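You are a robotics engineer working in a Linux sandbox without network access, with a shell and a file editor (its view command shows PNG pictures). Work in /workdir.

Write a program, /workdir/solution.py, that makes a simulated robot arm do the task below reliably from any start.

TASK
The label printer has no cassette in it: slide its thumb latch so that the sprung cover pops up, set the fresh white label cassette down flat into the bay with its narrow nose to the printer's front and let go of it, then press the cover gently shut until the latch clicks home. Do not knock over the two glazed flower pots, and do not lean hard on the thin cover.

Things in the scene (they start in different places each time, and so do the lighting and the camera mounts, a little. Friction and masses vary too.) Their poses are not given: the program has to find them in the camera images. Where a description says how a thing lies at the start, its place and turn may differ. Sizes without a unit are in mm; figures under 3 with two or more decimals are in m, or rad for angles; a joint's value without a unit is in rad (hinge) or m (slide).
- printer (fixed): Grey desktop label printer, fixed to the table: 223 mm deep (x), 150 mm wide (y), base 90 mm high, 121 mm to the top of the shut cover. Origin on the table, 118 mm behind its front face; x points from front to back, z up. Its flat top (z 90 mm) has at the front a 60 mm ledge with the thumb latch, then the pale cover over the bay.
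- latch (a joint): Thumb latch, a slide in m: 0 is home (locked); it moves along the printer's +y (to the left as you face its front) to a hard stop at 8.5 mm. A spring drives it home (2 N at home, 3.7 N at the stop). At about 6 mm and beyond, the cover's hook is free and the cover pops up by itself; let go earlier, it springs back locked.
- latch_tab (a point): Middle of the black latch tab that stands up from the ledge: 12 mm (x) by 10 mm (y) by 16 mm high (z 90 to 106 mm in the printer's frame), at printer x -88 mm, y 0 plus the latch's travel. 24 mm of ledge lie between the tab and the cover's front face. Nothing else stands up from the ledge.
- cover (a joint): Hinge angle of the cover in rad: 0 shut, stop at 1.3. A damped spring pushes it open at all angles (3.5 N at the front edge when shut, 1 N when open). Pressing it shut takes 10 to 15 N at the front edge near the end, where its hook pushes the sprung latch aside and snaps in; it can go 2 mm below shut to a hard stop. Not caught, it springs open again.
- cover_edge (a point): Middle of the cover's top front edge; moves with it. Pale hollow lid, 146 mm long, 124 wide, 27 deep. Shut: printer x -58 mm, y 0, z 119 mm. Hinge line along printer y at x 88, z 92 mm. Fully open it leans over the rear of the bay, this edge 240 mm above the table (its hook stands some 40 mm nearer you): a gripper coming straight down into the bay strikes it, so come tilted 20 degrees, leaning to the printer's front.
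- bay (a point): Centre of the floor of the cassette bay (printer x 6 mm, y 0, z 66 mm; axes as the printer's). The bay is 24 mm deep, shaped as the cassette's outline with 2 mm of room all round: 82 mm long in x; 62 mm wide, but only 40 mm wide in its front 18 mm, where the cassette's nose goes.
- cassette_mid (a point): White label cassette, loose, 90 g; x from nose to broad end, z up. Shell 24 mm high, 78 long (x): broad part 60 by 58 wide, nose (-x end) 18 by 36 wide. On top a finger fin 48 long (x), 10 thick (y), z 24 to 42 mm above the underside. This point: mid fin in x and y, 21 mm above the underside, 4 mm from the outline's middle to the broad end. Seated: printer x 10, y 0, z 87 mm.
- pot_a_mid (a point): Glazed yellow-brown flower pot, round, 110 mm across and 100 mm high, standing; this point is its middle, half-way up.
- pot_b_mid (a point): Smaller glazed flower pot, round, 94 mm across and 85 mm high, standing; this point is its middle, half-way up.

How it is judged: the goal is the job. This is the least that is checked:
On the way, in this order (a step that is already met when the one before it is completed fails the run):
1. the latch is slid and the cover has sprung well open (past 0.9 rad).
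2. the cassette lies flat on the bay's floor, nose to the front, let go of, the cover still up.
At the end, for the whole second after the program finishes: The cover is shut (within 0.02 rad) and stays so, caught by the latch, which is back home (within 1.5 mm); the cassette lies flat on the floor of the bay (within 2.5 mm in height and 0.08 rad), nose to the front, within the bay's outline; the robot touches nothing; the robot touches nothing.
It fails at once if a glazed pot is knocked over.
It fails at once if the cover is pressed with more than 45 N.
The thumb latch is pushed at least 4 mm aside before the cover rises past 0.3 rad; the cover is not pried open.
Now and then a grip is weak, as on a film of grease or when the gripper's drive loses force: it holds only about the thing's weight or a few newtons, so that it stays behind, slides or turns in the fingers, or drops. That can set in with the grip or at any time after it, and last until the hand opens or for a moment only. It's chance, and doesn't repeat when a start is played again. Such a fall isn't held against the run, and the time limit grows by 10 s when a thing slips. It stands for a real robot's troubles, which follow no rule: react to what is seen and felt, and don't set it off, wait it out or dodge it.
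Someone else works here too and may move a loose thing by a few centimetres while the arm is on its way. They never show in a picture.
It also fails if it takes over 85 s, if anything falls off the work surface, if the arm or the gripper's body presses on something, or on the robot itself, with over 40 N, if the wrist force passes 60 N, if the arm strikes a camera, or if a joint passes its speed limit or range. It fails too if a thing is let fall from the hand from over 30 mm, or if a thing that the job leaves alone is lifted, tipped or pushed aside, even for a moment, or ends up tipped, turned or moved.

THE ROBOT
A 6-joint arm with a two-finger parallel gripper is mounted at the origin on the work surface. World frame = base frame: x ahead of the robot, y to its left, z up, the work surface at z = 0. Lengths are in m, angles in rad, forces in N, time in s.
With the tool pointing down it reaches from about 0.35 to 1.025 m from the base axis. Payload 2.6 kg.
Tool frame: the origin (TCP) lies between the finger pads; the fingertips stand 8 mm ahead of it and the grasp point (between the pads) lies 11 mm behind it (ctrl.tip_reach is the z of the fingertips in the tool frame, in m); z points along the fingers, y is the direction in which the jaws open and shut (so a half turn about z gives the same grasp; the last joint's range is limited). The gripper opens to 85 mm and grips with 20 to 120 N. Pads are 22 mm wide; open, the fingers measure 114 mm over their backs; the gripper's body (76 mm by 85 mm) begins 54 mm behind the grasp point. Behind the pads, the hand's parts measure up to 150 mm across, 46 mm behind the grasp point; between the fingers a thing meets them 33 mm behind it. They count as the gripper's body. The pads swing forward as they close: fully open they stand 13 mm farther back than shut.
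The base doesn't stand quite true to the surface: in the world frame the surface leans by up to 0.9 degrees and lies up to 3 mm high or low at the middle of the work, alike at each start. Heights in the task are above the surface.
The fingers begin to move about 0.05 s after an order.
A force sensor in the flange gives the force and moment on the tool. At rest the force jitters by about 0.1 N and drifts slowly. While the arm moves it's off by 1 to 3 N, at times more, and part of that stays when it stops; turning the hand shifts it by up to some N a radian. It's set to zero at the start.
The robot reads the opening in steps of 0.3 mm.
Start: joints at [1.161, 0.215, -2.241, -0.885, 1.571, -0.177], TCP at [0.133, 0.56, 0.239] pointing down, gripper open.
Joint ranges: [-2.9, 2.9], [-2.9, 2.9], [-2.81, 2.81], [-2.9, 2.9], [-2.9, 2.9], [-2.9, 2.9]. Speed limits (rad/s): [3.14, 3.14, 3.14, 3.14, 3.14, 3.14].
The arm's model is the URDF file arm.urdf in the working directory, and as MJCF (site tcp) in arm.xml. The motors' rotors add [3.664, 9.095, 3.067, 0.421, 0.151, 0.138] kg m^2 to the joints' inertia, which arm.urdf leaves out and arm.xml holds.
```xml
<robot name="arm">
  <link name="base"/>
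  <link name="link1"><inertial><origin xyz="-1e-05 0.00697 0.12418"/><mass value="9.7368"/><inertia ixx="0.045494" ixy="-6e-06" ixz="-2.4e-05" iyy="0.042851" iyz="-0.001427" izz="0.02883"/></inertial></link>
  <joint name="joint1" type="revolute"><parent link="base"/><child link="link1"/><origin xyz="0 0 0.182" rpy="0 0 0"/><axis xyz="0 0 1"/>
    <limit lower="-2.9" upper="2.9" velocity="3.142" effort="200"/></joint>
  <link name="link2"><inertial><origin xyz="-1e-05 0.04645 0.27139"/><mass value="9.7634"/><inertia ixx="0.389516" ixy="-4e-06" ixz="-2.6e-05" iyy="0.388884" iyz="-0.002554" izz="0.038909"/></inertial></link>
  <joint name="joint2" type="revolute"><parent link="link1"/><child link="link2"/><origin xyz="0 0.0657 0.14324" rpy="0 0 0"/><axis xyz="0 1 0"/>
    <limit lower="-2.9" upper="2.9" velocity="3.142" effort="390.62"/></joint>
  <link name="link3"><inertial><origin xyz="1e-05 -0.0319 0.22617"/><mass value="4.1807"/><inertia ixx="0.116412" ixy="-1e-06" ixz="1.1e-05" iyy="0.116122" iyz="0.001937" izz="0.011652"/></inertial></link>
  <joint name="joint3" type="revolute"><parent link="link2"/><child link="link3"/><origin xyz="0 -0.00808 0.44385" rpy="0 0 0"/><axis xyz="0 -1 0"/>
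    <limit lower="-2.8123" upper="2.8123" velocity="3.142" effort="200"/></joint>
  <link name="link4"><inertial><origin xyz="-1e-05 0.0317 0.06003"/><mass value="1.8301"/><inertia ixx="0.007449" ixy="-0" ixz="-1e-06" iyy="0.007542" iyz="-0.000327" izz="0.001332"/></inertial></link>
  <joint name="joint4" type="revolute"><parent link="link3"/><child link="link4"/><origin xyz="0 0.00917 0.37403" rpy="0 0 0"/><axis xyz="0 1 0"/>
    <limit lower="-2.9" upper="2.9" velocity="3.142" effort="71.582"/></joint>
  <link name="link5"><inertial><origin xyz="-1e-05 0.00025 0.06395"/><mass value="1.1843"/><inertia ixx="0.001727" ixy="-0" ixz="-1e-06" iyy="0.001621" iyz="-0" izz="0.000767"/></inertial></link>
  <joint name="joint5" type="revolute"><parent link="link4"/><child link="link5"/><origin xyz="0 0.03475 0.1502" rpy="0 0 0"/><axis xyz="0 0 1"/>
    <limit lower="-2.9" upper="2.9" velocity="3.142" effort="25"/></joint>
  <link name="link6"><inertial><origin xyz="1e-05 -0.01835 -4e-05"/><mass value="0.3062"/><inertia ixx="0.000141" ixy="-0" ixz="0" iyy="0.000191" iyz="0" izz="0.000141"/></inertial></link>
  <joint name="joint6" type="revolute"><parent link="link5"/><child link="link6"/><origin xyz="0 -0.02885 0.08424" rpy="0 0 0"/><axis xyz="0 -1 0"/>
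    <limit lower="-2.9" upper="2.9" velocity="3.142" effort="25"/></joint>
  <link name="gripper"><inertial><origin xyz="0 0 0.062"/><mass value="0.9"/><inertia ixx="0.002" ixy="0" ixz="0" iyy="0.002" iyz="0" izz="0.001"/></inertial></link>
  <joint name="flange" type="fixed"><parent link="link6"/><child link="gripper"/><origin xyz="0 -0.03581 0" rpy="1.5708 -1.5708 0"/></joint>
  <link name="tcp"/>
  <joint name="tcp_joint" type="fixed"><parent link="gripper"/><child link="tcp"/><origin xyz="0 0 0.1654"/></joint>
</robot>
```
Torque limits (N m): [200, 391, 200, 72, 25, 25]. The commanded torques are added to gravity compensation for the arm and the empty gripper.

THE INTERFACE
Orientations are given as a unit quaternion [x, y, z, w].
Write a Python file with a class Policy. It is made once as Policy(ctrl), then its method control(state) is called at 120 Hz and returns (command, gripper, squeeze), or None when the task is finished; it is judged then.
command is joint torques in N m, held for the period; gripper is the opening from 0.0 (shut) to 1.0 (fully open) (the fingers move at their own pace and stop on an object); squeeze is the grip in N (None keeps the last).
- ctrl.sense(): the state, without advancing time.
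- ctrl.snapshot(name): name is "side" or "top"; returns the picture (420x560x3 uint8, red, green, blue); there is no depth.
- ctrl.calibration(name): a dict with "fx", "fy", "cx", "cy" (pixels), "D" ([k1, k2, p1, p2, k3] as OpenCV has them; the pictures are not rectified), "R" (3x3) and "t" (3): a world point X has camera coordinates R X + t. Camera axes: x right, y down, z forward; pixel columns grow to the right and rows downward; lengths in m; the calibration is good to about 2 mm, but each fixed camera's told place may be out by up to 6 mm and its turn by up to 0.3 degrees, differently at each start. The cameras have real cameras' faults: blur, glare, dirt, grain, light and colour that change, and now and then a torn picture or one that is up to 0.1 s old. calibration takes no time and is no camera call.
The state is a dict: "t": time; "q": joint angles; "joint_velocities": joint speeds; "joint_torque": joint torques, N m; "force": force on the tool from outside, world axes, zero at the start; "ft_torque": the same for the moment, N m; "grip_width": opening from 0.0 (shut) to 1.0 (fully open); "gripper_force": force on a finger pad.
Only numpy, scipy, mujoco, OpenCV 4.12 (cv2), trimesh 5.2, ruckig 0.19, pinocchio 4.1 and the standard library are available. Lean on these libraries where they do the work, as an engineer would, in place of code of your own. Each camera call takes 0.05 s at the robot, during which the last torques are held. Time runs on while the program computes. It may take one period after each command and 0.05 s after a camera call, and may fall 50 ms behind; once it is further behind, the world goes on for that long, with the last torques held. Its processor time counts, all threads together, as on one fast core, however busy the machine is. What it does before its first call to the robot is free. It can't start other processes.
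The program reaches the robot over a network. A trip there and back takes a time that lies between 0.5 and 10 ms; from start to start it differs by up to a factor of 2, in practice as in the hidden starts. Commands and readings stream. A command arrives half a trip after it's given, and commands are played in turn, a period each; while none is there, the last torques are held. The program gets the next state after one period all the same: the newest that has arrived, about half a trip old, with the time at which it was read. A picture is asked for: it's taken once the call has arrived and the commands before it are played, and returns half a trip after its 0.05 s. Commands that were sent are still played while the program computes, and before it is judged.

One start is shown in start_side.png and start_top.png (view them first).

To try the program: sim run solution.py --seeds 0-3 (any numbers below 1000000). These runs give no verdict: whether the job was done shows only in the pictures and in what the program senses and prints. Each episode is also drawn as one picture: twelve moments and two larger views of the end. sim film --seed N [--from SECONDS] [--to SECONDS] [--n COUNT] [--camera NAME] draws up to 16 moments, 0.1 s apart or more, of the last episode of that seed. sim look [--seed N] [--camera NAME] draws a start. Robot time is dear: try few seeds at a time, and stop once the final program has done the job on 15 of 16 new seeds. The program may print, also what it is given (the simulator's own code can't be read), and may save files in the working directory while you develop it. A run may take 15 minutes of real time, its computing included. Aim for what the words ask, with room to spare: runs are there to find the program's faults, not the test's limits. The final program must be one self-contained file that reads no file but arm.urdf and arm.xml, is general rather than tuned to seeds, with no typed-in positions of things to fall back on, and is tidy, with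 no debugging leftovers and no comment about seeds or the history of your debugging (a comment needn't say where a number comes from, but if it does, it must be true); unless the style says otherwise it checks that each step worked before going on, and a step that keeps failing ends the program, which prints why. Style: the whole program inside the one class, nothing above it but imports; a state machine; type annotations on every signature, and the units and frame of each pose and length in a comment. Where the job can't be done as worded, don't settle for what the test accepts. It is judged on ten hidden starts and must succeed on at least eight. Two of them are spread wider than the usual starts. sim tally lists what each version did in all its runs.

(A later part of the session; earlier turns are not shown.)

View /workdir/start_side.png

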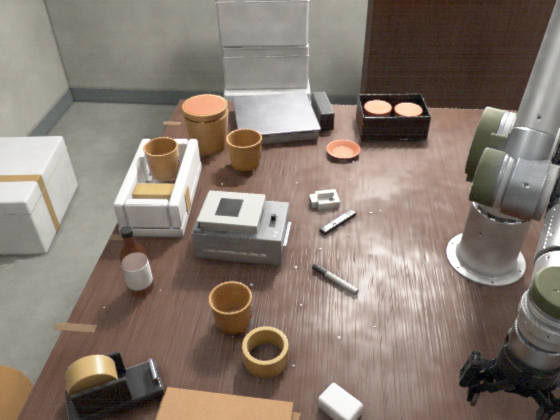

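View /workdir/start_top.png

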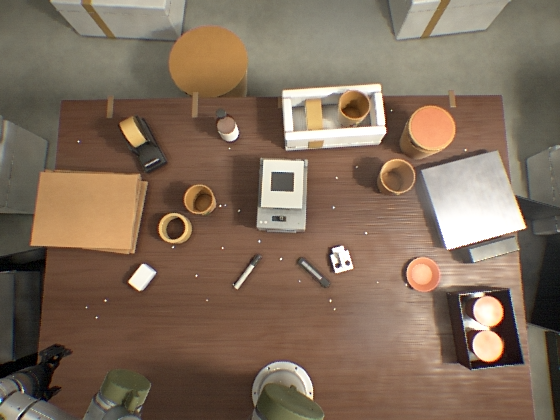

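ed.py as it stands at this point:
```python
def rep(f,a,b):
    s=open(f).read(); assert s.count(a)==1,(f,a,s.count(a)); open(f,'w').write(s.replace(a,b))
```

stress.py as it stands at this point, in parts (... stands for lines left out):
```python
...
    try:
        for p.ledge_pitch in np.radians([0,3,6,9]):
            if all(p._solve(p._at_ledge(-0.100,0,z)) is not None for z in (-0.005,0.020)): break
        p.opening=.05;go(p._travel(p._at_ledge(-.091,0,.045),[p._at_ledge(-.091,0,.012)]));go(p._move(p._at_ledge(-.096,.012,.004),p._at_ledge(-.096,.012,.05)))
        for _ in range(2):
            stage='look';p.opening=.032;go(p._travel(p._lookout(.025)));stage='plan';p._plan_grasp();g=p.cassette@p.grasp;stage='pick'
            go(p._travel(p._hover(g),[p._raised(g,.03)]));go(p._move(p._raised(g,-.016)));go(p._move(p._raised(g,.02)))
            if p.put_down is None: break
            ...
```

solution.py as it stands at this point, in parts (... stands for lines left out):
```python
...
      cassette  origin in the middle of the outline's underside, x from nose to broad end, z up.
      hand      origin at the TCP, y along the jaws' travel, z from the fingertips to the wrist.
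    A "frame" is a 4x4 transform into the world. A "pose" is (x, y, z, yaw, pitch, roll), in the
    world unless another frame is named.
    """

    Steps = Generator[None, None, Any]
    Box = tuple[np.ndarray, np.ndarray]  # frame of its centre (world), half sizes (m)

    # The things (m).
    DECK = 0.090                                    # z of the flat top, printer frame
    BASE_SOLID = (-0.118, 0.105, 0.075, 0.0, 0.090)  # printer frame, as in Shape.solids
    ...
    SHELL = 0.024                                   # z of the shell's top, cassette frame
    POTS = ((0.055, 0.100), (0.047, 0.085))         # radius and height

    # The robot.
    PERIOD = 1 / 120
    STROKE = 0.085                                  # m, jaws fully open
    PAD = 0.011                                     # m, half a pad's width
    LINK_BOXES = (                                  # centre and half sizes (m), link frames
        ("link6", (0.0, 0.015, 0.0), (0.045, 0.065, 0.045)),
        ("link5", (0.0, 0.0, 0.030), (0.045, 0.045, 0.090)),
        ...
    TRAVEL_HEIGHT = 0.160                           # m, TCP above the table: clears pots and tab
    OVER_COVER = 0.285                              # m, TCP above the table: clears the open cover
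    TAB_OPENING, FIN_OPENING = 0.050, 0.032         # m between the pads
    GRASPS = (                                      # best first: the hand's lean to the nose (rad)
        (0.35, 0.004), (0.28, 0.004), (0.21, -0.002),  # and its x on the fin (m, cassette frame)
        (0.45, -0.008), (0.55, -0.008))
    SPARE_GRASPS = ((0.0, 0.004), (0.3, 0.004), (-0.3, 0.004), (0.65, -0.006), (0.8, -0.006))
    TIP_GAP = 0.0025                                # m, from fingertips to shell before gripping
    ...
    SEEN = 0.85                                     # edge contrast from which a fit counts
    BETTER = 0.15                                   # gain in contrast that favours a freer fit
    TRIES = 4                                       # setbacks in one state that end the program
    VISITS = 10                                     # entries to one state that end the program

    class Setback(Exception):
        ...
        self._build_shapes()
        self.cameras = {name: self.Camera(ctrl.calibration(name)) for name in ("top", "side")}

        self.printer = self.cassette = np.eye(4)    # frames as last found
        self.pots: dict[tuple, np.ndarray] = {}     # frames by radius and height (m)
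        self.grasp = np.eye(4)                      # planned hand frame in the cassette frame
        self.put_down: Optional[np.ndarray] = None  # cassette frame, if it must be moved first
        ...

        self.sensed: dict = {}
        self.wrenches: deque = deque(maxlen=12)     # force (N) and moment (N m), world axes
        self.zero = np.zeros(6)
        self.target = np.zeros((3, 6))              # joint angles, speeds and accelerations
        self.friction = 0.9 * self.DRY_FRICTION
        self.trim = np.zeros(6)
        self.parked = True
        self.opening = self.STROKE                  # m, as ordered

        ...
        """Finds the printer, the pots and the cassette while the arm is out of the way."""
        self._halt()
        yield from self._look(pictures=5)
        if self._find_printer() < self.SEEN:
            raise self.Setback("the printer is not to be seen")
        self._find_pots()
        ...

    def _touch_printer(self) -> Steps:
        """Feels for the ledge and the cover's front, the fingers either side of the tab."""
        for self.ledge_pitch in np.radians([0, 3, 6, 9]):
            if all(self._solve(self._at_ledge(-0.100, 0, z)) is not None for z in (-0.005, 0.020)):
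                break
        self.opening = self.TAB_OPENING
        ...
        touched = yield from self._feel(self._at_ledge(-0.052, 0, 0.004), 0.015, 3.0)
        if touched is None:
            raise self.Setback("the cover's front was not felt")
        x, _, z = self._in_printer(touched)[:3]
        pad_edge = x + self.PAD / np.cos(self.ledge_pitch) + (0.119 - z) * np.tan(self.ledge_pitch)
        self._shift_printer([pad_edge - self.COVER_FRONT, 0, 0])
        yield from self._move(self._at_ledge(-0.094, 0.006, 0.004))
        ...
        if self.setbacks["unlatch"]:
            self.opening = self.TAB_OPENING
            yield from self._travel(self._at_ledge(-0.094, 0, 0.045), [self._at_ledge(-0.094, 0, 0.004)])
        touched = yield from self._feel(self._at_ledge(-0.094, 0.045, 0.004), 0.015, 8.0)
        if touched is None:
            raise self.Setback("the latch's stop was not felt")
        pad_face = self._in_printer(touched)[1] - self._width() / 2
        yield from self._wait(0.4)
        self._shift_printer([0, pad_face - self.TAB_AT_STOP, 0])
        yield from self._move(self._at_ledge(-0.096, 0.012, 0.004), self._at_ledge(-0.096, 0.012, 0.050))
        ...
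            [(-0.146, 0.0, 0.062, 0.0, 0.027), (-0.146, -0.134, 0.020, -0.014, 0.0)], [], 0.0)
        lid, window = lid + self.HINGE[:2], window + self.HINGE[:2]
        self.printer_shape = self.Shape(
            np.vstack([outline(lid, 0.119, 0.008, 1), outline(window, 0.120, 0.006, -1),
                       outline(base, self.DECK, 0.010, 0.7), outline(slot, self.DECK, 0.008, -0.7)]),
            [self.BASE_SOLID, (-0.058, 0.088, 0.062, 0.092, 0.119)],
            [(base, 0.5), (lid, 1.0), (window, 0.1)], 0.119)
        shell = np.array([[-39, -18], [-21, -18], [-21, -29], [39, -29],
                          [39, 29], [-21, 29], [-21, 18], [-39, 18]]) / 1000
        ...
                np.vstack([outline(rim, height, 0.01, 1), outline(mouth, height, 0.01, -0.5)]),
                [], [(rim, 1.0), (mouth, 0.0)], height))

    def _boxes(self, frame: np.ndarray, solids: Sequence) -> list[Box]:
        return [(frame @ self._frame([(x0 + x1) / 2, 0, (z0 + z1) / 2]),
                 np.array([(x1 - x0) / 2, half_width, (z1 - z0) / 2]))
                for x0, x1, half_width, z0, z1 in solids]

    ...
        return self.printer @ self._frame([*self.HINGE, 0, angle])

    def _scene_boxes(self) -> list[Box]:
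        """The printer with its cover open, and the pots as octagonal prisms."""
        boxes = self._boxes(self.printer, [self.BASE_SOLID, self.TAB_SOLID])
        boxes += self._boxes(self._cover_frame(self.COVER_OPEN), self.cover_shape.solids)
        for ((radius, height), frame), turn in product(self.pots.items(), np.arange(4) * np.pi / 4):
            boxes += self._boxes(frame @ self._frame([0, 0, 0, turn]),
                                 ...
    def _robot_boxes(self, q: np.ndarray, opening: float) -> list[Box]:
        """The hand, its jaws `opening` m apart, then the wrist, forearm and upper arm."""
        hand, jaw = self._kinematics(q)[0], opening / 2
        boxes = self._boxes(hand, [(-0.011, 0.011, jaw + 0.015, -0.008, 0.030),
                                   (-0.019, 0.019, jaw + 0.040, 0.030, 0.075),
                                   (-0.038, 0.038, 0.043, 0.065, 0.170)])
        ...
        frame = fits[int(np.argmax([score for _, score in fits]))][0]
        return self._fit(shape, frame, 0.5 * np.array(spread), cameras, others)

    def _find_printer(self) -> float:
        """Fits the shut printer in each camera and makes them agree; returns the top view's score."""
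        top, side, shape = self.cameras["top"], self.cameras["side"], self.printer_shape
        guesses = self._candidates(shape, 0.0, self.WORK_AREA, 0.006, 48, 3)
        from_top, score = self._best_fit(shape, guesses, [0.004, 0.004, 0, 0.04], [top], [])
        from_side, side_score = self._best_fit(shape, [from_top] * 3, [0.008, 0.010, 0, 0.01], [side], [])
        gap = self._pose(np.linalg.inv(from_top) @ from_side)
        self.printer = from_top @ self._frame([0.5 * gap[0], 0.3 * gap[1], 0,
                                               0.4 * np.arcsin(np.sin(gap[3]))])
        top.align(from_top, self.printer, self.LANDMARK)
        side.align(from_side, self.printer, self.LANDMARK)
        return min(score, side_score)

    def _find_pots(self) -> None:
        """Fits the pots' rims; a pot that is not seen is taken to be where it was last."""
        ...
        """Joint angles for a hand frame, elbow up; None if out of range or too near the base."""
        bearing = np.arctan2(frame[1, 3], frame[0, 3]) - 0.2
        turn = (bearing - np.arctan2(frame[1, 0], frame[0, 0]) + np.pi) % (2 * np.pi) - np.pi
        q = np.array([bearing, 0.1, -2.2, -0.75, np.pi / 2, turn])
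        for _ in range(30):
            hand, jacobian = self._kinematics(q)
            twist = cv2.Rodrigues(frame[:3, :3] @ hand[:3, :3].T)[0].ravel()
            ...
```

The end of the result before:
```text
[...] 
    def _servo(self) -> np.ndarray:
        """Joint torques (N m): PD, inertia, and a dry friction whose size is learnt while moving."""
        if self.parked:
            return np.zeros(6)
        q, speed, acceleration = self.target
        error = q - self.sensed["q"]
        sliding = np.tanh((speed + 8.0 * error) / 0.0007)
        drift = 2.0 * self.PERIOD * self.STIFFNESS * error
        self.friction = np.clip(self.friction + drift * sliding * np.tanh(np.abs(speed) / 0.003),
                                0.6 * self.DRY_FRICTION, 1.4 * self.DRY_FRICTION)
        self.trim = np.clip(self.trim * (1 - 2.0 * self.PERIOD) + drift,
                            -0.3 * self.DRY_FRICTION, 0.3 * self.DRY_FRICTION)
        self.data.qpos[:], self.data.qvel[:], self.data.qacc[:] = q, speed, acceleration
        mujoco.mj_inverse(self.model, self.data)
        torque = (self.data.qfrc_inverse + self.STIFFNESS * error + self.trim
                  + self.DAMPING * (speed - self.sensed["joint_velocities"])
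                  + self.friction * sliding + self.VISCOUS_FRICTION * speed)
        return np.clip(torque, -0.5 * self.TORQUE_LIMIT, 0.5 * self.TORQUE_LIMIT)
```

```bash
cd /workdir; sed -n '/def _pick/,$p' main.py
```

```text
    def _pick(self) -> Steps:
        """Feels for the shell's top with the fingertips, grips the fin and lifts."""
        grasp = self.cassette @ self.grasp
        yield from self._travel(self._hover(grasp), [self._raised(grasp, 0.030)])
        touched = yield from self._feel(self._raised(grasp, 0.004), 0.035, 4.0)
        if touched is None:
            touched = yield from self._feel(self._raised(grasp, -0.016), 0.012, 2.5)
        if touched is None or (touched - grasp)[2, 3] > 0.008:
            raise self.Setback("the fingers did not land on the shell")
        grasp = self._raised(grasp, (touched - grasp)[2, 3] + self.TIP_GAP)
        yield from self._move(grasp)
        self.opening = 0.0
        yield from self._wait(0.55)
        if not 0.005 < self._width() < 0.013:
            raise self.Setback(f"the jaws closed on {1000 * self._width():.0f} mm, not on the fin")
        if self.sensed["gripper_force"] < 0.25 * self.SQUEEZE:
            raise self.Setback("the grip is too weak to lift with")
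        self.held = np.linalg.inv(self.grasp)
        self.cassette = grasp @ self.held
        yield from self._move(self._raised(grasp, 0.020), speed=0.1)
        return "carry" if self.put_down is None else "set aside"

    def _set_aside(self) -> Steps:
        """Takes the cassette to where it can be gripped afresh, as the bay needs."""
        place = self.put_down @ self.grasp
        yield from self._travel(self._hover(place), [self._raised(place, 0.012)])
        return "let go"

    def _carry(self) -> Steps:
        """Brings the cassette over the bay and looks at how it sits in the fingers."""
        yield from self._park()
        doors = [self._over_bay(0.050, aside) for aside in
                 ((-0.025, 0), (-0.010, 0), (-0.010, 0.04), (-0.010, -0.04), (0, 0))]
        yield from self._travel(next(filter(self._is_free, doors), doors[0]), [self._over_bay(0.030)])
        yield from self._look(["side"])
        self._see_held()
        if not self._is_free(self._over_bay(0.030)):
            raise self.Setback("the cassette has turned too far in the fingers")
        return "insert"

    def _insert(self) -> Steps:
        """Lowers the cassette; where it meets the rim, moves it away from that side and tries on."""
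        aside = np.zeros(2)  # m, printer frame
        for _ in range(7):
            yield from self._move(self._over_bay(0.028, aside))
            touched = yield from self._feel(self._over_bay(-0.006, aside), 0.018, 4.0)
            if touched is None:
                raise self.Setback("the bay's floor was not felt")
            self.cassette = touched @ self.held
            self.dbg('insert', self._in_printer(self.cassette)[:3] - self.BAY, self._support())
            if self._in_printer(self.cassette)[2] < self.BAY[2] + 0.004:
                yield from self._release()
                return "find cassette"
            support = self._support() / [0.039, 0.029]
            aside -= support / np.abs(support).max() * [0.002, 0.001]
        raise self.Setback("the cassette does not go into the bay")

    def _let_go(self) -> Steps:
        """Lowers whatever is in the hand until it rests, then opens and withdraws."""
        if self.held is not None:
            yield from self._tare()
            while (yield from self._feel(self._raised(self._goal(), -0.025), 0.020, 3.0, tare=False)) is None:
                if self._height(self._goal() @ self.held) < -0.010:
                    raise self.Setback("nothing was felt under the cassette")
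            self.cassette = self._hand() @ self.held
        yield from self._release()
        return "find cassette"

    def _shut_cover(self) -> Steps:
        """Leads the cover down from behind, presses it home and checks that it stays."""
        yield from self._park()
        self.opening = 0.0
        behind = self._on_cover(self.COVER_OPEN + 0.14)
        yield from self._travel(self._raised(behind, self.OVER_COVER - self._height(behind)), [behind])
        yield from self._tare()
        arc = [self._on_cover(a) for a in np.linspace(self.COVER_OPEN + 0.14, 0.12, 12)[1:]]
        yield from self._follow([self._through(arc)], speed=0.09, limit=15.0)
        if (yield from self._feel(self._on_cover(0.03), 0.010, 24.0, tare=False)) is not None:
            raise self.Setback("something keeps the cover from shutting")
        touched = yield from self._feel(self._on_cover(-0.035), 0.006, 11.0 + 3.0 * self.setbacks["shut cover"], tare=False)
        self.dbg('press', None if touched is None else self._in_printer(touched)[:3])
        yield from self._wait(0.3)
        yield from self._move(self._on_cover(0.12), speed=0.05)
        yield from self._move(self._raised(self._goal(), 0.05))
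        if (yield from self._see_cover()) > 0.1:
            raise self.Setback("the latch did not catch the cover")
        return "done"

    # ------------------------------------------------------------------ places for the hand

    def _in_printer(self, frame: np.ndarray) -> np.ndarray:
        """Pose, in the printer frame, of a world frame; angles within half a turn of zero."""
        local = np.linalg.inv(self.printer) @ frame
        return np.r_[local[:3, 3], Rotation.from_matrix(local[:3, :3]).as_euler("ZYX")]

    def _height(self, frame: np.ndarray) -> float:
        """Height (m) above the table."""
        return frame[2, 3] - self.printer[2, 3]

    def _raised(self, frame: np.ndarray, rise: float) -> np.ndarray:
        """The frame, `rise` m higher in the world."""
        return self._frame([0, 0, rise]) @ frame

    def _tip_drop(self, pitch: float, opening: float) -> float:
        """How far (m) the fingers' lowest corner is below the TCP, the jaws `opening` m apart."""
        reach = self.ctrl.tip_reach - 0.013 * (opening / self.STROKE) ** 3
        return reach * np.cos(pitch) + self.PAD * abs(np.sin(pitch))

    def _at_ledge(self, x: float, y: float, gap: float) -> np.ndarray:
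        """Hand frame at (x, y) (m, printer frame) with the fingertips `gap` m above the ledge."""
        z = self.DECK + gap + self._tip_drop(self.ledge_pitch, self.TAB_OPENING)
        return self.printer @ self._frame([x, y, z, 0, self.ledge_pitch])

    def _over_bay(self, gap: float, aside: Sequence = (0.0, 0.0)) -> np.ndarray:
        """Hand frame with the cassette `gap` m above the bay's floor and `aside` (m, printer frame)."""
        return self.printer @ self._frame(self.BAY + [*aside, gap]) @ np.linalg.inv(self.held)

    def _on_cover(self, angle: float) -> np.ndarray:
        """Upright hand frame whose shut fingertips lie on the cover, 16 mm from its front edge."""
        spot = self._cover_frame(angle) @ [-0.130, 0, 0.027, 1]  # m, world
        return self._frame([*spot[:3], self._pose(self.printer)[3]]) @ self._frame(
            [self.PAD, 0, self.ctrl.tip_reach])

    def _hover(self, frame: np.ndarray) -> np.ndarray:
        """The hand frame at travel height; more upright or farther forward if it needs the room."""
        pose = self._pose(self._raised(frame, max(0.0, self.TRAVEL_HEIGHT - self._height(frame))))
        for forward, (lean, rise) in product((0, 0.015, 0.030), ((1, 0), (0.5, 0), (0, 0), (0, 0.05))):
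            shift = self.printer[:3, :3] @ [-forward, 0, rise]  # m, world
            hover = self._frame(pose * [1, 1, 1, 1, lean, lean] + [*shift, 0, 0, 0])
            if self._is_free(hover):
                return hover
        raise self.Setback("there is no room for the arm above the place")

    def _is_free(self, frame: np.ndarray) -> bool:
        """Whether the arm reaches the hand frame and all but its fingers keeps clear of things."""
        q = self._solve(frame)
        return q is not None and self._clearance(
            self._robot_boxes(q, self.FIN_OPENING)[1:], self._scene_boxes()) > 0.006

    def _can_approach(self, grasp: np.ndarray) -> bool:
        """Whether the hand can come down to a hand frame, and feel some way past it."""
        try:
            way = [self._raised(grasp, rise) for rise in (0.035, -0.018)]
            self._lines(way, self._solve(self._hover(grasp)))
        except self.Setback:
            return False
        return self._is_free(grasp) and self._is_free(way[0])

    def _grasp_on(self, tilt: float, x: float, flip: float = 0.0) -> np.ndarray:
        """Hand frame at x (m) on the fin, in the cassette frame, the fingertips just off the shell."""
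        z = self.SHELL + self.TIP_GAP + self._tip_drop(tilt, self.FIN_OPENING)
        return self._frame([x, 0, z, flip, -tilt])

    def _grasp_for_bay(self, cassette: np.ndarray) -> Optional[np.ndarray]:
        """A grasp that is free both at the cassette frame and in the bay."""
        bay = self.printer @ self._frame(self.BAY)
        for tilt, x in self.GRASPS:
            grasp = self._grasp_on(tilt, x)
            if self._can_approach(cassette @ grasp) and all(
                    self._is_free(self._raised(bay @ grasp, rise)) for rise in (-0.008, 0.032)):
                return grasp
        return None

    def _plan_grasp(self) -> None:
        """Chooses a grasp for the bay or, failing that, any grasp and a better place to start from.

        Such places are the same spot on the table, turned, and the flat top beside the latch.
        """
        self.put_down, grasp = None, self._grasp_for_bay(self.cassette)
        if grasp is not None:
            self.grasp = grasp
            return
        places = [self.printer @ self._frame([x, 0.050 * side, self.DECK, -side * np.pi / 2])
                  for x, side in product((-0.060, -0.030), (1, -1))]
        if self._height(self.cassette) < 0.015:
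            places = [self._frame(self._pose(self.cassette)[:4] + [0, 0, 0, turn])
                      for turn in np.radians([45, -45, 90, -90])] + places
        grasps = [self._grasp_on(tilt, x, flip) for (tilt, x), flip in product(self.SPARE_GRASPS, (0, np.pi))]
        grasps = [grasp for grasp in grasps if self._can_approach(self.cassette @ grasp)]
        for place, grasp in product(places, grasps):
            if self._can_approach(place @ grasp) and self._grasp_for_bay(place) is not None:
                self.put_down, self.grasp = place, grasp
                return
        raise self.Setback("the hand has no room to grip the cassette")

    def _lookout(self, margin: float) -> np.ndarray:
        """A hand frame near the cassette at which the arm, grown by `margin` m, does not hide it."""
        grasp = self._pose(self.cassette @ self._grasp_on(*self.GRASPS[0]))
        bearing = np.arctan2(grasp[1], grasp[0])
        yaw = np.clip(grasp[3] - bearing, -2.3, 2.3)
        best, least = self._goal(), np.inf
        for aside, outward in product((0.07, -0.07, 0.13, -0.13, 0.2, -0.2, 0.3, -0.3, 0.4, -0.4), (0.0, -0.06)):
            if abs(aside) - outward > least:
                continue
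            radius = max(np.hypot(*grasp[:2]) + outward, 0.43)
            turned = bearing + aside / radius
            frame = self._frame([radius * np.cos(turned), radius * np.sin(turned),
                                 self.printer[2, 3] + self.TRAVEL_HEIGHT, turned + yaw])
            q = self._solve(frame)
            if q is None:
                continue
            arm = self._robot_boxes(q, self.FIN_OPENING)
            if self._clearance(arm, self._scene_boxes()) < 0.025:
                continue
            cost = abs(aside) - outward
            for growth, (name, worth) in product((0.010, margin), (("top", 0.7), ("side", 0.2))):
                grown = [(box, half + growth) for box, half in arm]
                seen, whole = (self._visible(self.cameras[name], self.cassette_shape, self.cassette, b).sum()
                               for b in (grown, []))
                cost += worth * (1 - seen / max(whole, 1))
            if cost < least:
                best, least = frame, cost
        return best

    # ------------------------------------------------------------------ checks

    def _look(self, names: Sequence = ("top", "side"), pictures: int = 3) -> Steps:
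        yield from self._park()
        for name in names:
            self.cameras[name].develop([self.ctrl.snapshot(name) for _ in range(pictures)])

    def _occluders(self) -> list[Box]:
        """What may hide the cassette. The printer counts up to the bay's floor only."""
        scene = self._scene_boxes()[1:] + self._boxes(self.printer, [(*self.BASE_SOLID[:4], self.BAY[2])])
        return scene + self._robot_boxes(self.sensed["q"], self._width())

    def _shift_printer(self, shift: Sequence) -> None:
        """Corrects the printer frame by `shift` (m, printer frame), and all that was seen with it."""
        self.dbg('shift', shift)
        true = self.printer @ self._frame(shift)
        for camera in self.cameras.values():
            camera.align(self.printer, true, self.LANDMARK)
        move = true @ np.linalg.inv(self.printer)
        self.printer, self.cassette = true, move @ self.cassette
        self.pots = {size: move @ frame for size, frame in self.pots.items()}

    def _locate_cassette(self) -> bool:
        """Searches the table and the printer's top for the cassette, lying level or leaning."""
        shape, cameras, others = self.cassette_shape, list(self.cameras.values()), self._occluders()
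        x, y, table = self.printer[:3, 3]
        guesses = [guess for guess in self._candidates(shape, table, self.WORK_AREA, 0.003, 24, 8)
                   if np.any(np.abs(self._in_printer(guess)[:2]) > [0.120, 0.090])]
        guesses += self._candidates(shape, table + self.DECK, (x - 0.14, x + 0.1, y - 0.1, y + 0.1), 0.003, 24, 2)
        guesses += [self._frame(self._pose(self.cassette)[:4]), self.printer @ self._frame(self.BAY)]
        frame, score = self._best_fit(shape, guesses, [0.003, 0.003, 0.003, 0.08], cameras, others)
        pivot = self._frame([0.018, 0, self.SHELL])  # between the reels, which even a level fit finds
        guesses = [frame @ pivot @ self._frame([0, 0, 0, 0, pitch, roll]) @ np.linalg.inv(pivot)
                   for pitch, roll in product((-0.5, -0.25, 0, 0.25, 0.5), (-0.3, 0, 0.3))]
        guesses.append(self.cassette)
        leaning, leaning_score = self._best_fit(
            shape, guesses, [0.003, 0.003, 0.003, 0.06, 0.09, 0.09], cameras, others)
        self.dbg('cassette', self._in_printer(frame), score, self._in_printer(leaning), leaning_score)
        if leaning_score > score + self.BETTER:
            frame, score = leaning, leaning_score
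        if score > self.SEEN:
            self.cassette = frame
        return score > self.SEEN

    def _see_held(self) -> None:
        """Corrects `held` for what the pads leave free: sliding and turning in their plane."""
        expected = self._hand() @ self.held
        shape, side, others = self.cassette_shape, [self.cameras["side"]], self._occluders()
        seen, score = self._fit(shape, expected, [0.0015, 0, 0.001, 0, 0.01], side, others)
        guesses = [expected @ self._frame([x, 0, -0.003, 0, pitch])
                   for x, pitch in product(np.linspace(-0.024, 0.024, 5), (-0.2, 0, 0.2))]
        shifted, shifted_score = self._best_fit(shape, guesses, [0.005, 0, 0.004, 0, 0.08], side, others)
        self.dbg('inhand', self._in_printer(seen) - self._in_printer(expected), score, self._in_printer(shifted) - self._in_printer(expected), shifted_score)
        if shifted_score > max(score + self.BETTER, 0.8 * self.SEEN):
            self.held = self.held @ np.linalg.inv(expected) @ shifted
        elif score > 0.8 * self.SEEN:
            self.held = self.held @ self._frame([(np.linalg.inv(expected) @ seen)[0, 3], 0, 0])
        self.cassette = self._hand() @ self.held

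    def _is_seated(self) -> bool:
        pose = self._in_printer(self.cassette)
        return bool(np.all(np.abs(pose[:3] - self.BAY) < 0.005) and np.all(np.abs(pose[3:]) < 0.15))

    def _see_cover(self) -> Steps:
        """Returns the hinge angle (rad) that best explains the pictures."""
        yield from self._look()
        shape, others = self.cover_shape, self._robot_boxes(self.sensed["q"], self._width())
        angles, scores = np.linspace(0, self.COVER_OPEN, 53), np.zeros(53)
        for (index, frame), camera in product(enumerate(map(self._cover_frame, angles)),
                                              self.cameras.values()):
            edges = shape.edges[self._visible(camera, shape, frame, others)]
            scores[index] += self._match(camera, edges, frame[None])[0] if len(edges) else 0.0
        self.dbg('cover', angles[np.argmax(scores)], np.round([scores[0],scores[4:46].max(),scores[46:].max()]))
        return float(angles[np.argmax(scores)])

    def _support(self) -> np.ndarray:
        """Where (x, y in m, cassette frame) the felt force acts on the cassette's underside."""
        wrench, hand = self._wrench(), self._hand()
        cassette = hand @ self.held
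        flange = hand[:3, 3] + 0.1654 * hand[:3, 2]  # m, world
        moment = wrench[3:] + np.cross(flange - cassette[:3, 3], wrench[:3])
        moment, force = moment @ cassette[:3, :3], wrench[:3] @ cassette[:3, :3]
        return np.array([-moment[1], moment[0]]) / max(force[2], 1.0)

    def _width(self) -> float:
        """Measured gap between the pads (m)."""
        return self.sensed["grip_width"] * self.STROKE

    def _wrench(self) -> np.ndarray:
        return np.mean(list(self.wrenches)[-2:], axis=0) - self.zero

    def _tare(self) -> Steps:
        yield from self._wait(0.15)
        self.zero = np.mean(self.wrenches, axis=0)
```

```bash
cd /workdir; python - <<'E'
from ed import rep
def cut(f,a,b,new=''):
    s=open(f).read();i=s.index(a);j=s.index(b,i);open(f,'w').write(s[:i]+new+s[j:])
cut('head.py','    # The things (m).','    # The robot.','''    # The things.
    DECK = 0.090                                    # m, z of the flat top, printer frame
    BASE_SOLID = (-0.118, 0.105, 0.075, 0.0, DECK)  # m, printer frame, as in Shape.solids
    TAB_SOLID = (-0.094, -0.082, 0.005, DECK, 0.106)  # m, printer frame, as in Shape.solids
    TAB_AT_STOP = 0.0035                            # m, y of the slid tab's pushed face, printer frame
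    HINGE = np.array([0.088, 0.0, 0.092])           # m, printer frame
    COVER_FRONT, COVER_TOP = -0.058, 0.119          # m, x and z of the shut cover's edge, printer frame
    COVER_OPEN = 1.3                                # rad
    BAY = np.array([0.006, 0.0, 0.066])             # m, a seated cassette's origin, printer frame
    LANDMARK = np.array([0.0, 0.0, 0.105])          # m, where the cameras are aligned, printer frame
    SHELL = 0.024                                   # m, z of the shell's top, cassette frame
    POTS = ((0.055, 0.100), (0.047, 0.085))         # m, radius and height

''')
rep('head.py','''    LINK_BOXES = (''','''    FLANGE = 0.1654                                 # m, z of the force sensor, hand frame
    LINK_BOXES = (''')
cut('head.py','    GRASPS = (','    TIP_GAP','''    # Grasps, best first: the hand's lean to the nose (rad) and its x on the fin (m, cassette frame).
    GRASPS = ((0.35, 0.004), (0.28, 0.004), (0.21, -0.002), (0.45, -0.008), (0.55, -0.008))
    SPARE_GRASPS = ((0.0, 0.004), (0.3, 0.004), (-0.3, 0.004), (0.65, -0.006), (0.8, -0.006))
''')
rep('head.py','TRIES = 4 ','TRIES = 5 ');rep('head.py','VISITS = 10','VISITS = 12')
rep('head.py','''    world unless another frame is named.
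''','''    world unless another frame is named. The lengths handed to _at_ledge and _over_bay are in m in
    the printer frame; those handed to _raised are in m along the world's z.
''')
rep('main.py','0.1654 * hand','self.FLANGE * hand')
rep('main.py','(0.119 - z)','(self.COVER_TOP - z)')
rep('main.py','''        self.pots: dict[''','''        self.cover_angle = 0.0                      # rad, as last seen: shut or open
        self.pots: dict[''')
rep('main.py','''self.printer = self.cassette = np.eye(4)    # frames as last found''','''self.printer = self.cassette = np.eye(4)    # frames (m, world) as last found''')
rep('main.py','''        self.zero = np.zeros(6)
''','''        self.zero = np.zeros(6)                     # the sensor's reading when last tared
''')
rep('main.py','''        self.friction = 0.9 * self.DRY_FRICTION
        self.trim = np.zeros(6)
''','''        self.friction = 0.9 * self.DRY_FRICTION     # N m, learnt
        self.trim = np.zeros(6)                     # N m, leaky integral term
''')
rep('vis.py','self._cover_frame(self.COVER_OPEN)','self._cover_frame(self.cover_angle)')
rep('vis.py','The printer with its cover open, and the pots','The printer, its tab and its cover, and the pots')
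rep('main.py','''        return float(angles[np.argmax(scores)])''','''        angle = float(angles[np.argmax(scores)])
        self.cover_angle = self.COVER_OPEN if angle > 0.1 else 0.0
        return angle''')
rep('main.py','''        for self.ledge_pitch in np.radians([0, 3, 6, 9]):
''','''        for pitch in np.radians([0, 3, 6, 9]):  # leaning back a little lets the arm reach nearer its base
            self.ledge_pitch = pitch
''')
rep('main.py','''        x, _, z = self._in_printer(touched)[:3]
''','''        x, _, z = self._in_printer(touched)[:3]  # m, printer frame, as is the pad's edge
''')
rep('main.py','''        touched = yield from self._feel(self._at_ledge(-0.094, 0.045, 0.004), 0.015, 8.0)''','''        force = 8.0 + 2.0 * self.setbacks["unlatch"]  # N, well above the latch's spring
        touched = yield from self._feel(self._at_ledge(-0.094, 0.045, 0.004), 0.015, force)''')
rep('main.py','[1] - self._width() / 2\n','[1] - self._width() / 2  # m, y, printer frame\n')
rep('main.py','''        grasp = self.cassette @ self.grasp
''','''        grasp = self.cassette @ self.grasp  # hand frame, m, world
''')
rep('main.py','''        place = self.put_down @ self.grasp
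''','''        place = self.put_down @ self.grasp  # hand frame, m, world
''')
rep('main.py','''        yield from self._travel(next(filter(self._is_free, doors), doors[0]), [self._over_bay(0.030)])
''','''        yield from self._travel(next(filter(self._is_free, doors), doors[0]))
        yield from self._feel(self._over_bay(0.030), 0.040, 5.0)  # it may hang lower after a slip
''')
rep('main.py','''            support = self._support() / [0.039, 0.029]
            aside -= support / np.abs(support).max() * [0.002, 0.001]''','''            support = self._support() / [0.039, 0.029]  # by half the cassette's length and width (m)
            aside -= support / np.abs(support).max() * [0.002, 0.001]''')
cut('main.py','''        if (yield from self._feel(self._on_cover(0.03)''','''        self.dbg('press',''','''        if (yield from self._feel(self._on_cover(0.03), 0.010, 28.0, tare=False)) is not None:
            raise self.Setback("something keeps the cover from shutting")
        # The hook has pushed the latch aside by now, so a light touch finds the cover's stop.
        force = 11.0 + 3.0 * self.setbacks["shut cover"]  # N
        yield from self._feel(self._on_cover(-0.035), 0.006, force, tare=False)
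''')
rep('main.py',"self.dbg('press', None if touched is None else self._in_printer(touched)[:3])","self.dbg('press', self._in_printer(self._hand())[:3])")
rep('main.py','''        behind = self._on_cover(self.COVER_OPEN + 0.14)
''','''        clear = self.COVER_OPEN + 0.14  # rad, an angle that puts the fingers behind the open cover
        behind = self._on_cover(clear)
''')
rep('main.py','np.linspace(self.COVER_OPEN + 0.14, 0.12, 12)','np.linspace(clear, 0.12, 12)')
rep('main.py','''@ [-0.130, 0, 0.027, 1]  # m, world''','''@ [-0.130, 0, 0.027, 1]  # m, from the cover frame to the world''')
rep('main.py','''        places = [self.printer @ self._frame([x, 0.050 * side, self.DECK, -side * np.pi / 2])
''','''        places = [self.printer @ self._frame([x, 0.050 * side, self.DECK, -side * np.pi / 2])  # m
''')
rep('main.py','''        for aside, outward in product((0.07, -0.07, 0.13, -0.13, 0.2, -0.2, 0.3, -0.3, 0.4, -0.4), (0.0, -0.06)):
''','''        asides = np.outer([0.07, 0.13, 0.2, 0.3, 0.4], [1, -1]).ravel()  # m, round the base, world
        for aside, outward in product(asides, (0.0, -0.06)):
''')
rep('main.py','''        x, y, table = self.printer[:3, 3]
        guesses = [guess for guess in self._candidates(shape, table, self.WORK_AREA, 0.003, 24, 8)
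                   if np.any(np.abs(self._in_printer(guess)[:2]) > [0.120, 0.090])]
        guesses += self._candidates(shape, table + self.DECK, (x - 0.14, x + 0.1, y - 0.1, y + 0.1), 0.003, 24, 2)
''','''        x, y, table = self.printer[:3, 3]                   # m, world
        top_area = (x - 0.14, x + 0.10, y - 0.10, y + 0.10)  # m, world
        footprint = [0.120, 0.090]                          # m, half sizes, printer frame
        guesses = [guess for guess in self._candidates(shape, table, self.WORK_AREA, 0.003, 24, 8)
                   if np.any(np.abs(self._in_printer(guess)[:2]) > footprint)]
        guesses += self._candidates(shape, table + self.DECK, top_area, 0.003, 24, 2)
''')
rep('main.py','''        pivot = self._frame([0.018, 0, self.SHELL])  # between the reels, which even a level fit finds
''','''        # Even a level fit finds the reels, so lean about the point between them (m, cassette frame).
        pivot = self._frame([0.018, 0, self.SHELL])
''')
rep('main.py','''        guesses = [expected @ self._frame([x, 0, -0.003, 0, pitch])
                   for x, pitch in product(np.linspace(-0.024, 0.024, 5), (-0.2, 0, 0.2))]''','''        guesses = [expected @ self._frame([x, 0, z, 0, pitch]) for x, z, pitch in  # m, cassette frame
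                   product(np.linspace(-0.024, 0.024, 5), (-0.002, -0.010), (-0.2, 0, 0.2))]''')
rep('main.py','''    def _is_seated(self) -> bool:
        pose = self._in_printer(self.cassette)
''','''    def _is_seated(self) -> bool:
        pose = self._in_printer(self.cassette)  # m and rad, printer frame
''')
rep('vis.py','''makes them agree; returns the top view's score."""''','''makes them agree; returns whether both see it."""''')
rep('vis.py','def _find_printer(self) -> float','def _find_printer(self) -> bool')
rep('vis.py','''        gap = self._pose(np.linalg.inv(from_top) @ from_side)
''','''        if min(score, side_score) < self.SEEN:
            return False
        gap = self._pose(np.linalg.inv(from_top) @ from_side)  # m and rad, printer frame
''')
rep('vis.py','return min(score, side_score)\n','return True\n')
rep('main.py','if self._find_printer() < self.SEEN:','if not self._find_printer():')
rep('vis.py','outline(lid, 0.119, 0.008, 1), outline(window, 0.120, 0.006, -1),','outline(lid, self.COVER_TOP, 0.008, 1), outline(window, 0.120, 0.006, -1),')
rep('vis.py','(window, 0.1)], 0.119)','(window, 0.1)], self.COVER_TOP)')
rep('vis.py','''        boxes = self._boxes(hand, [(-0.011, 0.011, jaw + 0.015, -0.008, 0.030),''','''        boxes = self._boxes(hand, [(-0.011, 0.011, jaw + 0.015, -0.008, 0.030),  # m, hand frame''')
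rep('vis.py','''    def _boxes(self, frame: np.ndarray, solids: Sequence) -> list[Box]:
''','''    def _boxes(self, frame: np.ndarray, solids: Sequence) -> list[Box]:
        """World boxes of solids that are given (m) in a frame."""
''')
rep('mot.py','''        q = np.array([bearing, 0.1, -2.2, -0.75, np.pi / 2, turn])
''','''        q = np.array([bearing, 0.1, -2.2, -0.75, np.pi / 2, turn])  # rad, a hand pointing down
''')
rep('stress.py',"p.opening=.05;go","p.cover_angle=0;p.opening=.05;go")
rep('stress.py',"        for _ in range(2):\n","        p.cover_angle=1.3\n        for _ in range(2):\n")
rep('stress.py',"mode=k%4","mode=k%4;p.cover_angle=1.3")
E
cp devtail0.py devtail.py; cat head.py main.py vis.py mot.py devtail.py > dev.py; OMP_NUM_THREADS=1 python stress.py | grep -v survey
cat head.py main.py vis.py mot.py | grep -v "self.dbg(" > solution.py; awk 'length>112{print FNR": "length}' solution.py; wc -l solution.py
sim run solution.py --seeds 100-103
```

```text
(2, 'ok') 273
(2, 'ok turn') 27
(3, 'ok') 33
(3, 'ok turn') 1
(4, 'ok turn') 33
(5, 'ok') 32
(5, 'ok turn') 1
[2.81923132 3.83630155 5.9936168 ]
1027 solution.py
seed 100: ran (36.23 s, 0.95 s of it while the program computed)
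  peaks (forces smoothed over 0.04 s; joint_speed as a share of its limit): {'wrist_N': 16.61, 'joint_speed': 0.65}
  printed:
    Done: the cassette is in the bay and the cover is latched.
seed 101: ran (39.94 s, 1.12 s of it while the program computed)
  peaks (forces smoothed over 0.04 s; joint_speed as a share of its limit): {'wrist_N': 17.49, 'joint_speed': 0.58}
  printed:
    'pick' failed at 16.0 s because the grip is too weak to lift with.
    Done: the cassette is in the bay and the cover is latched.
seed 102: ran (48.13 s, 1.3 s of it while the program computed)
  peaks (forces smoothed over 0.04 s; joint_speed as a share of its limit): {'wrist_N': 15.55, 'joint_speed': 0.65}; upsets: ['cassette was moved 26 mm at 10.4 s']
  printed:
    Done: the cassette is in the bay and the cover is latched.
seed 103: ran (13.72 s, 0.36 s of it while the program computed)
  peaks (forces smoothed over 0.04 s; joint_speed as a share of its limit): {'wrist_N': 6.11, 'joint_speed': 0.4}; upsets: ['cassette was moved 18 mm at 1.9 s']
  printed:
    'unlatch' failed at 7.0 s because the way is out of the arm's reach.
    'unlatch' failed at 8.3 s because the way is out of the arm's reach.
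    'unlatch' failed at 9.7 s because the way is out of the arm's reach.
    'unlatch' failed at 11.1 s because the way is out of the arm's reach.
    Giving up: 'unlatch' failed 5 times, last because the way is out of the arm's reach.
seed 100 drawn, picture: /workdir/pics/film_46_100.png
seed 101 drawn, picture: /workdir/pics/film_46_101.png
seed 102 drawn, picture: /workdir/pics/film_46_102.png
seed 103 drawn, picture: /workdir/pics/film_46_103.png
4 run
```

View /workdir/pics/film_46_103.png

View /workdir/pics/film_46_102.png

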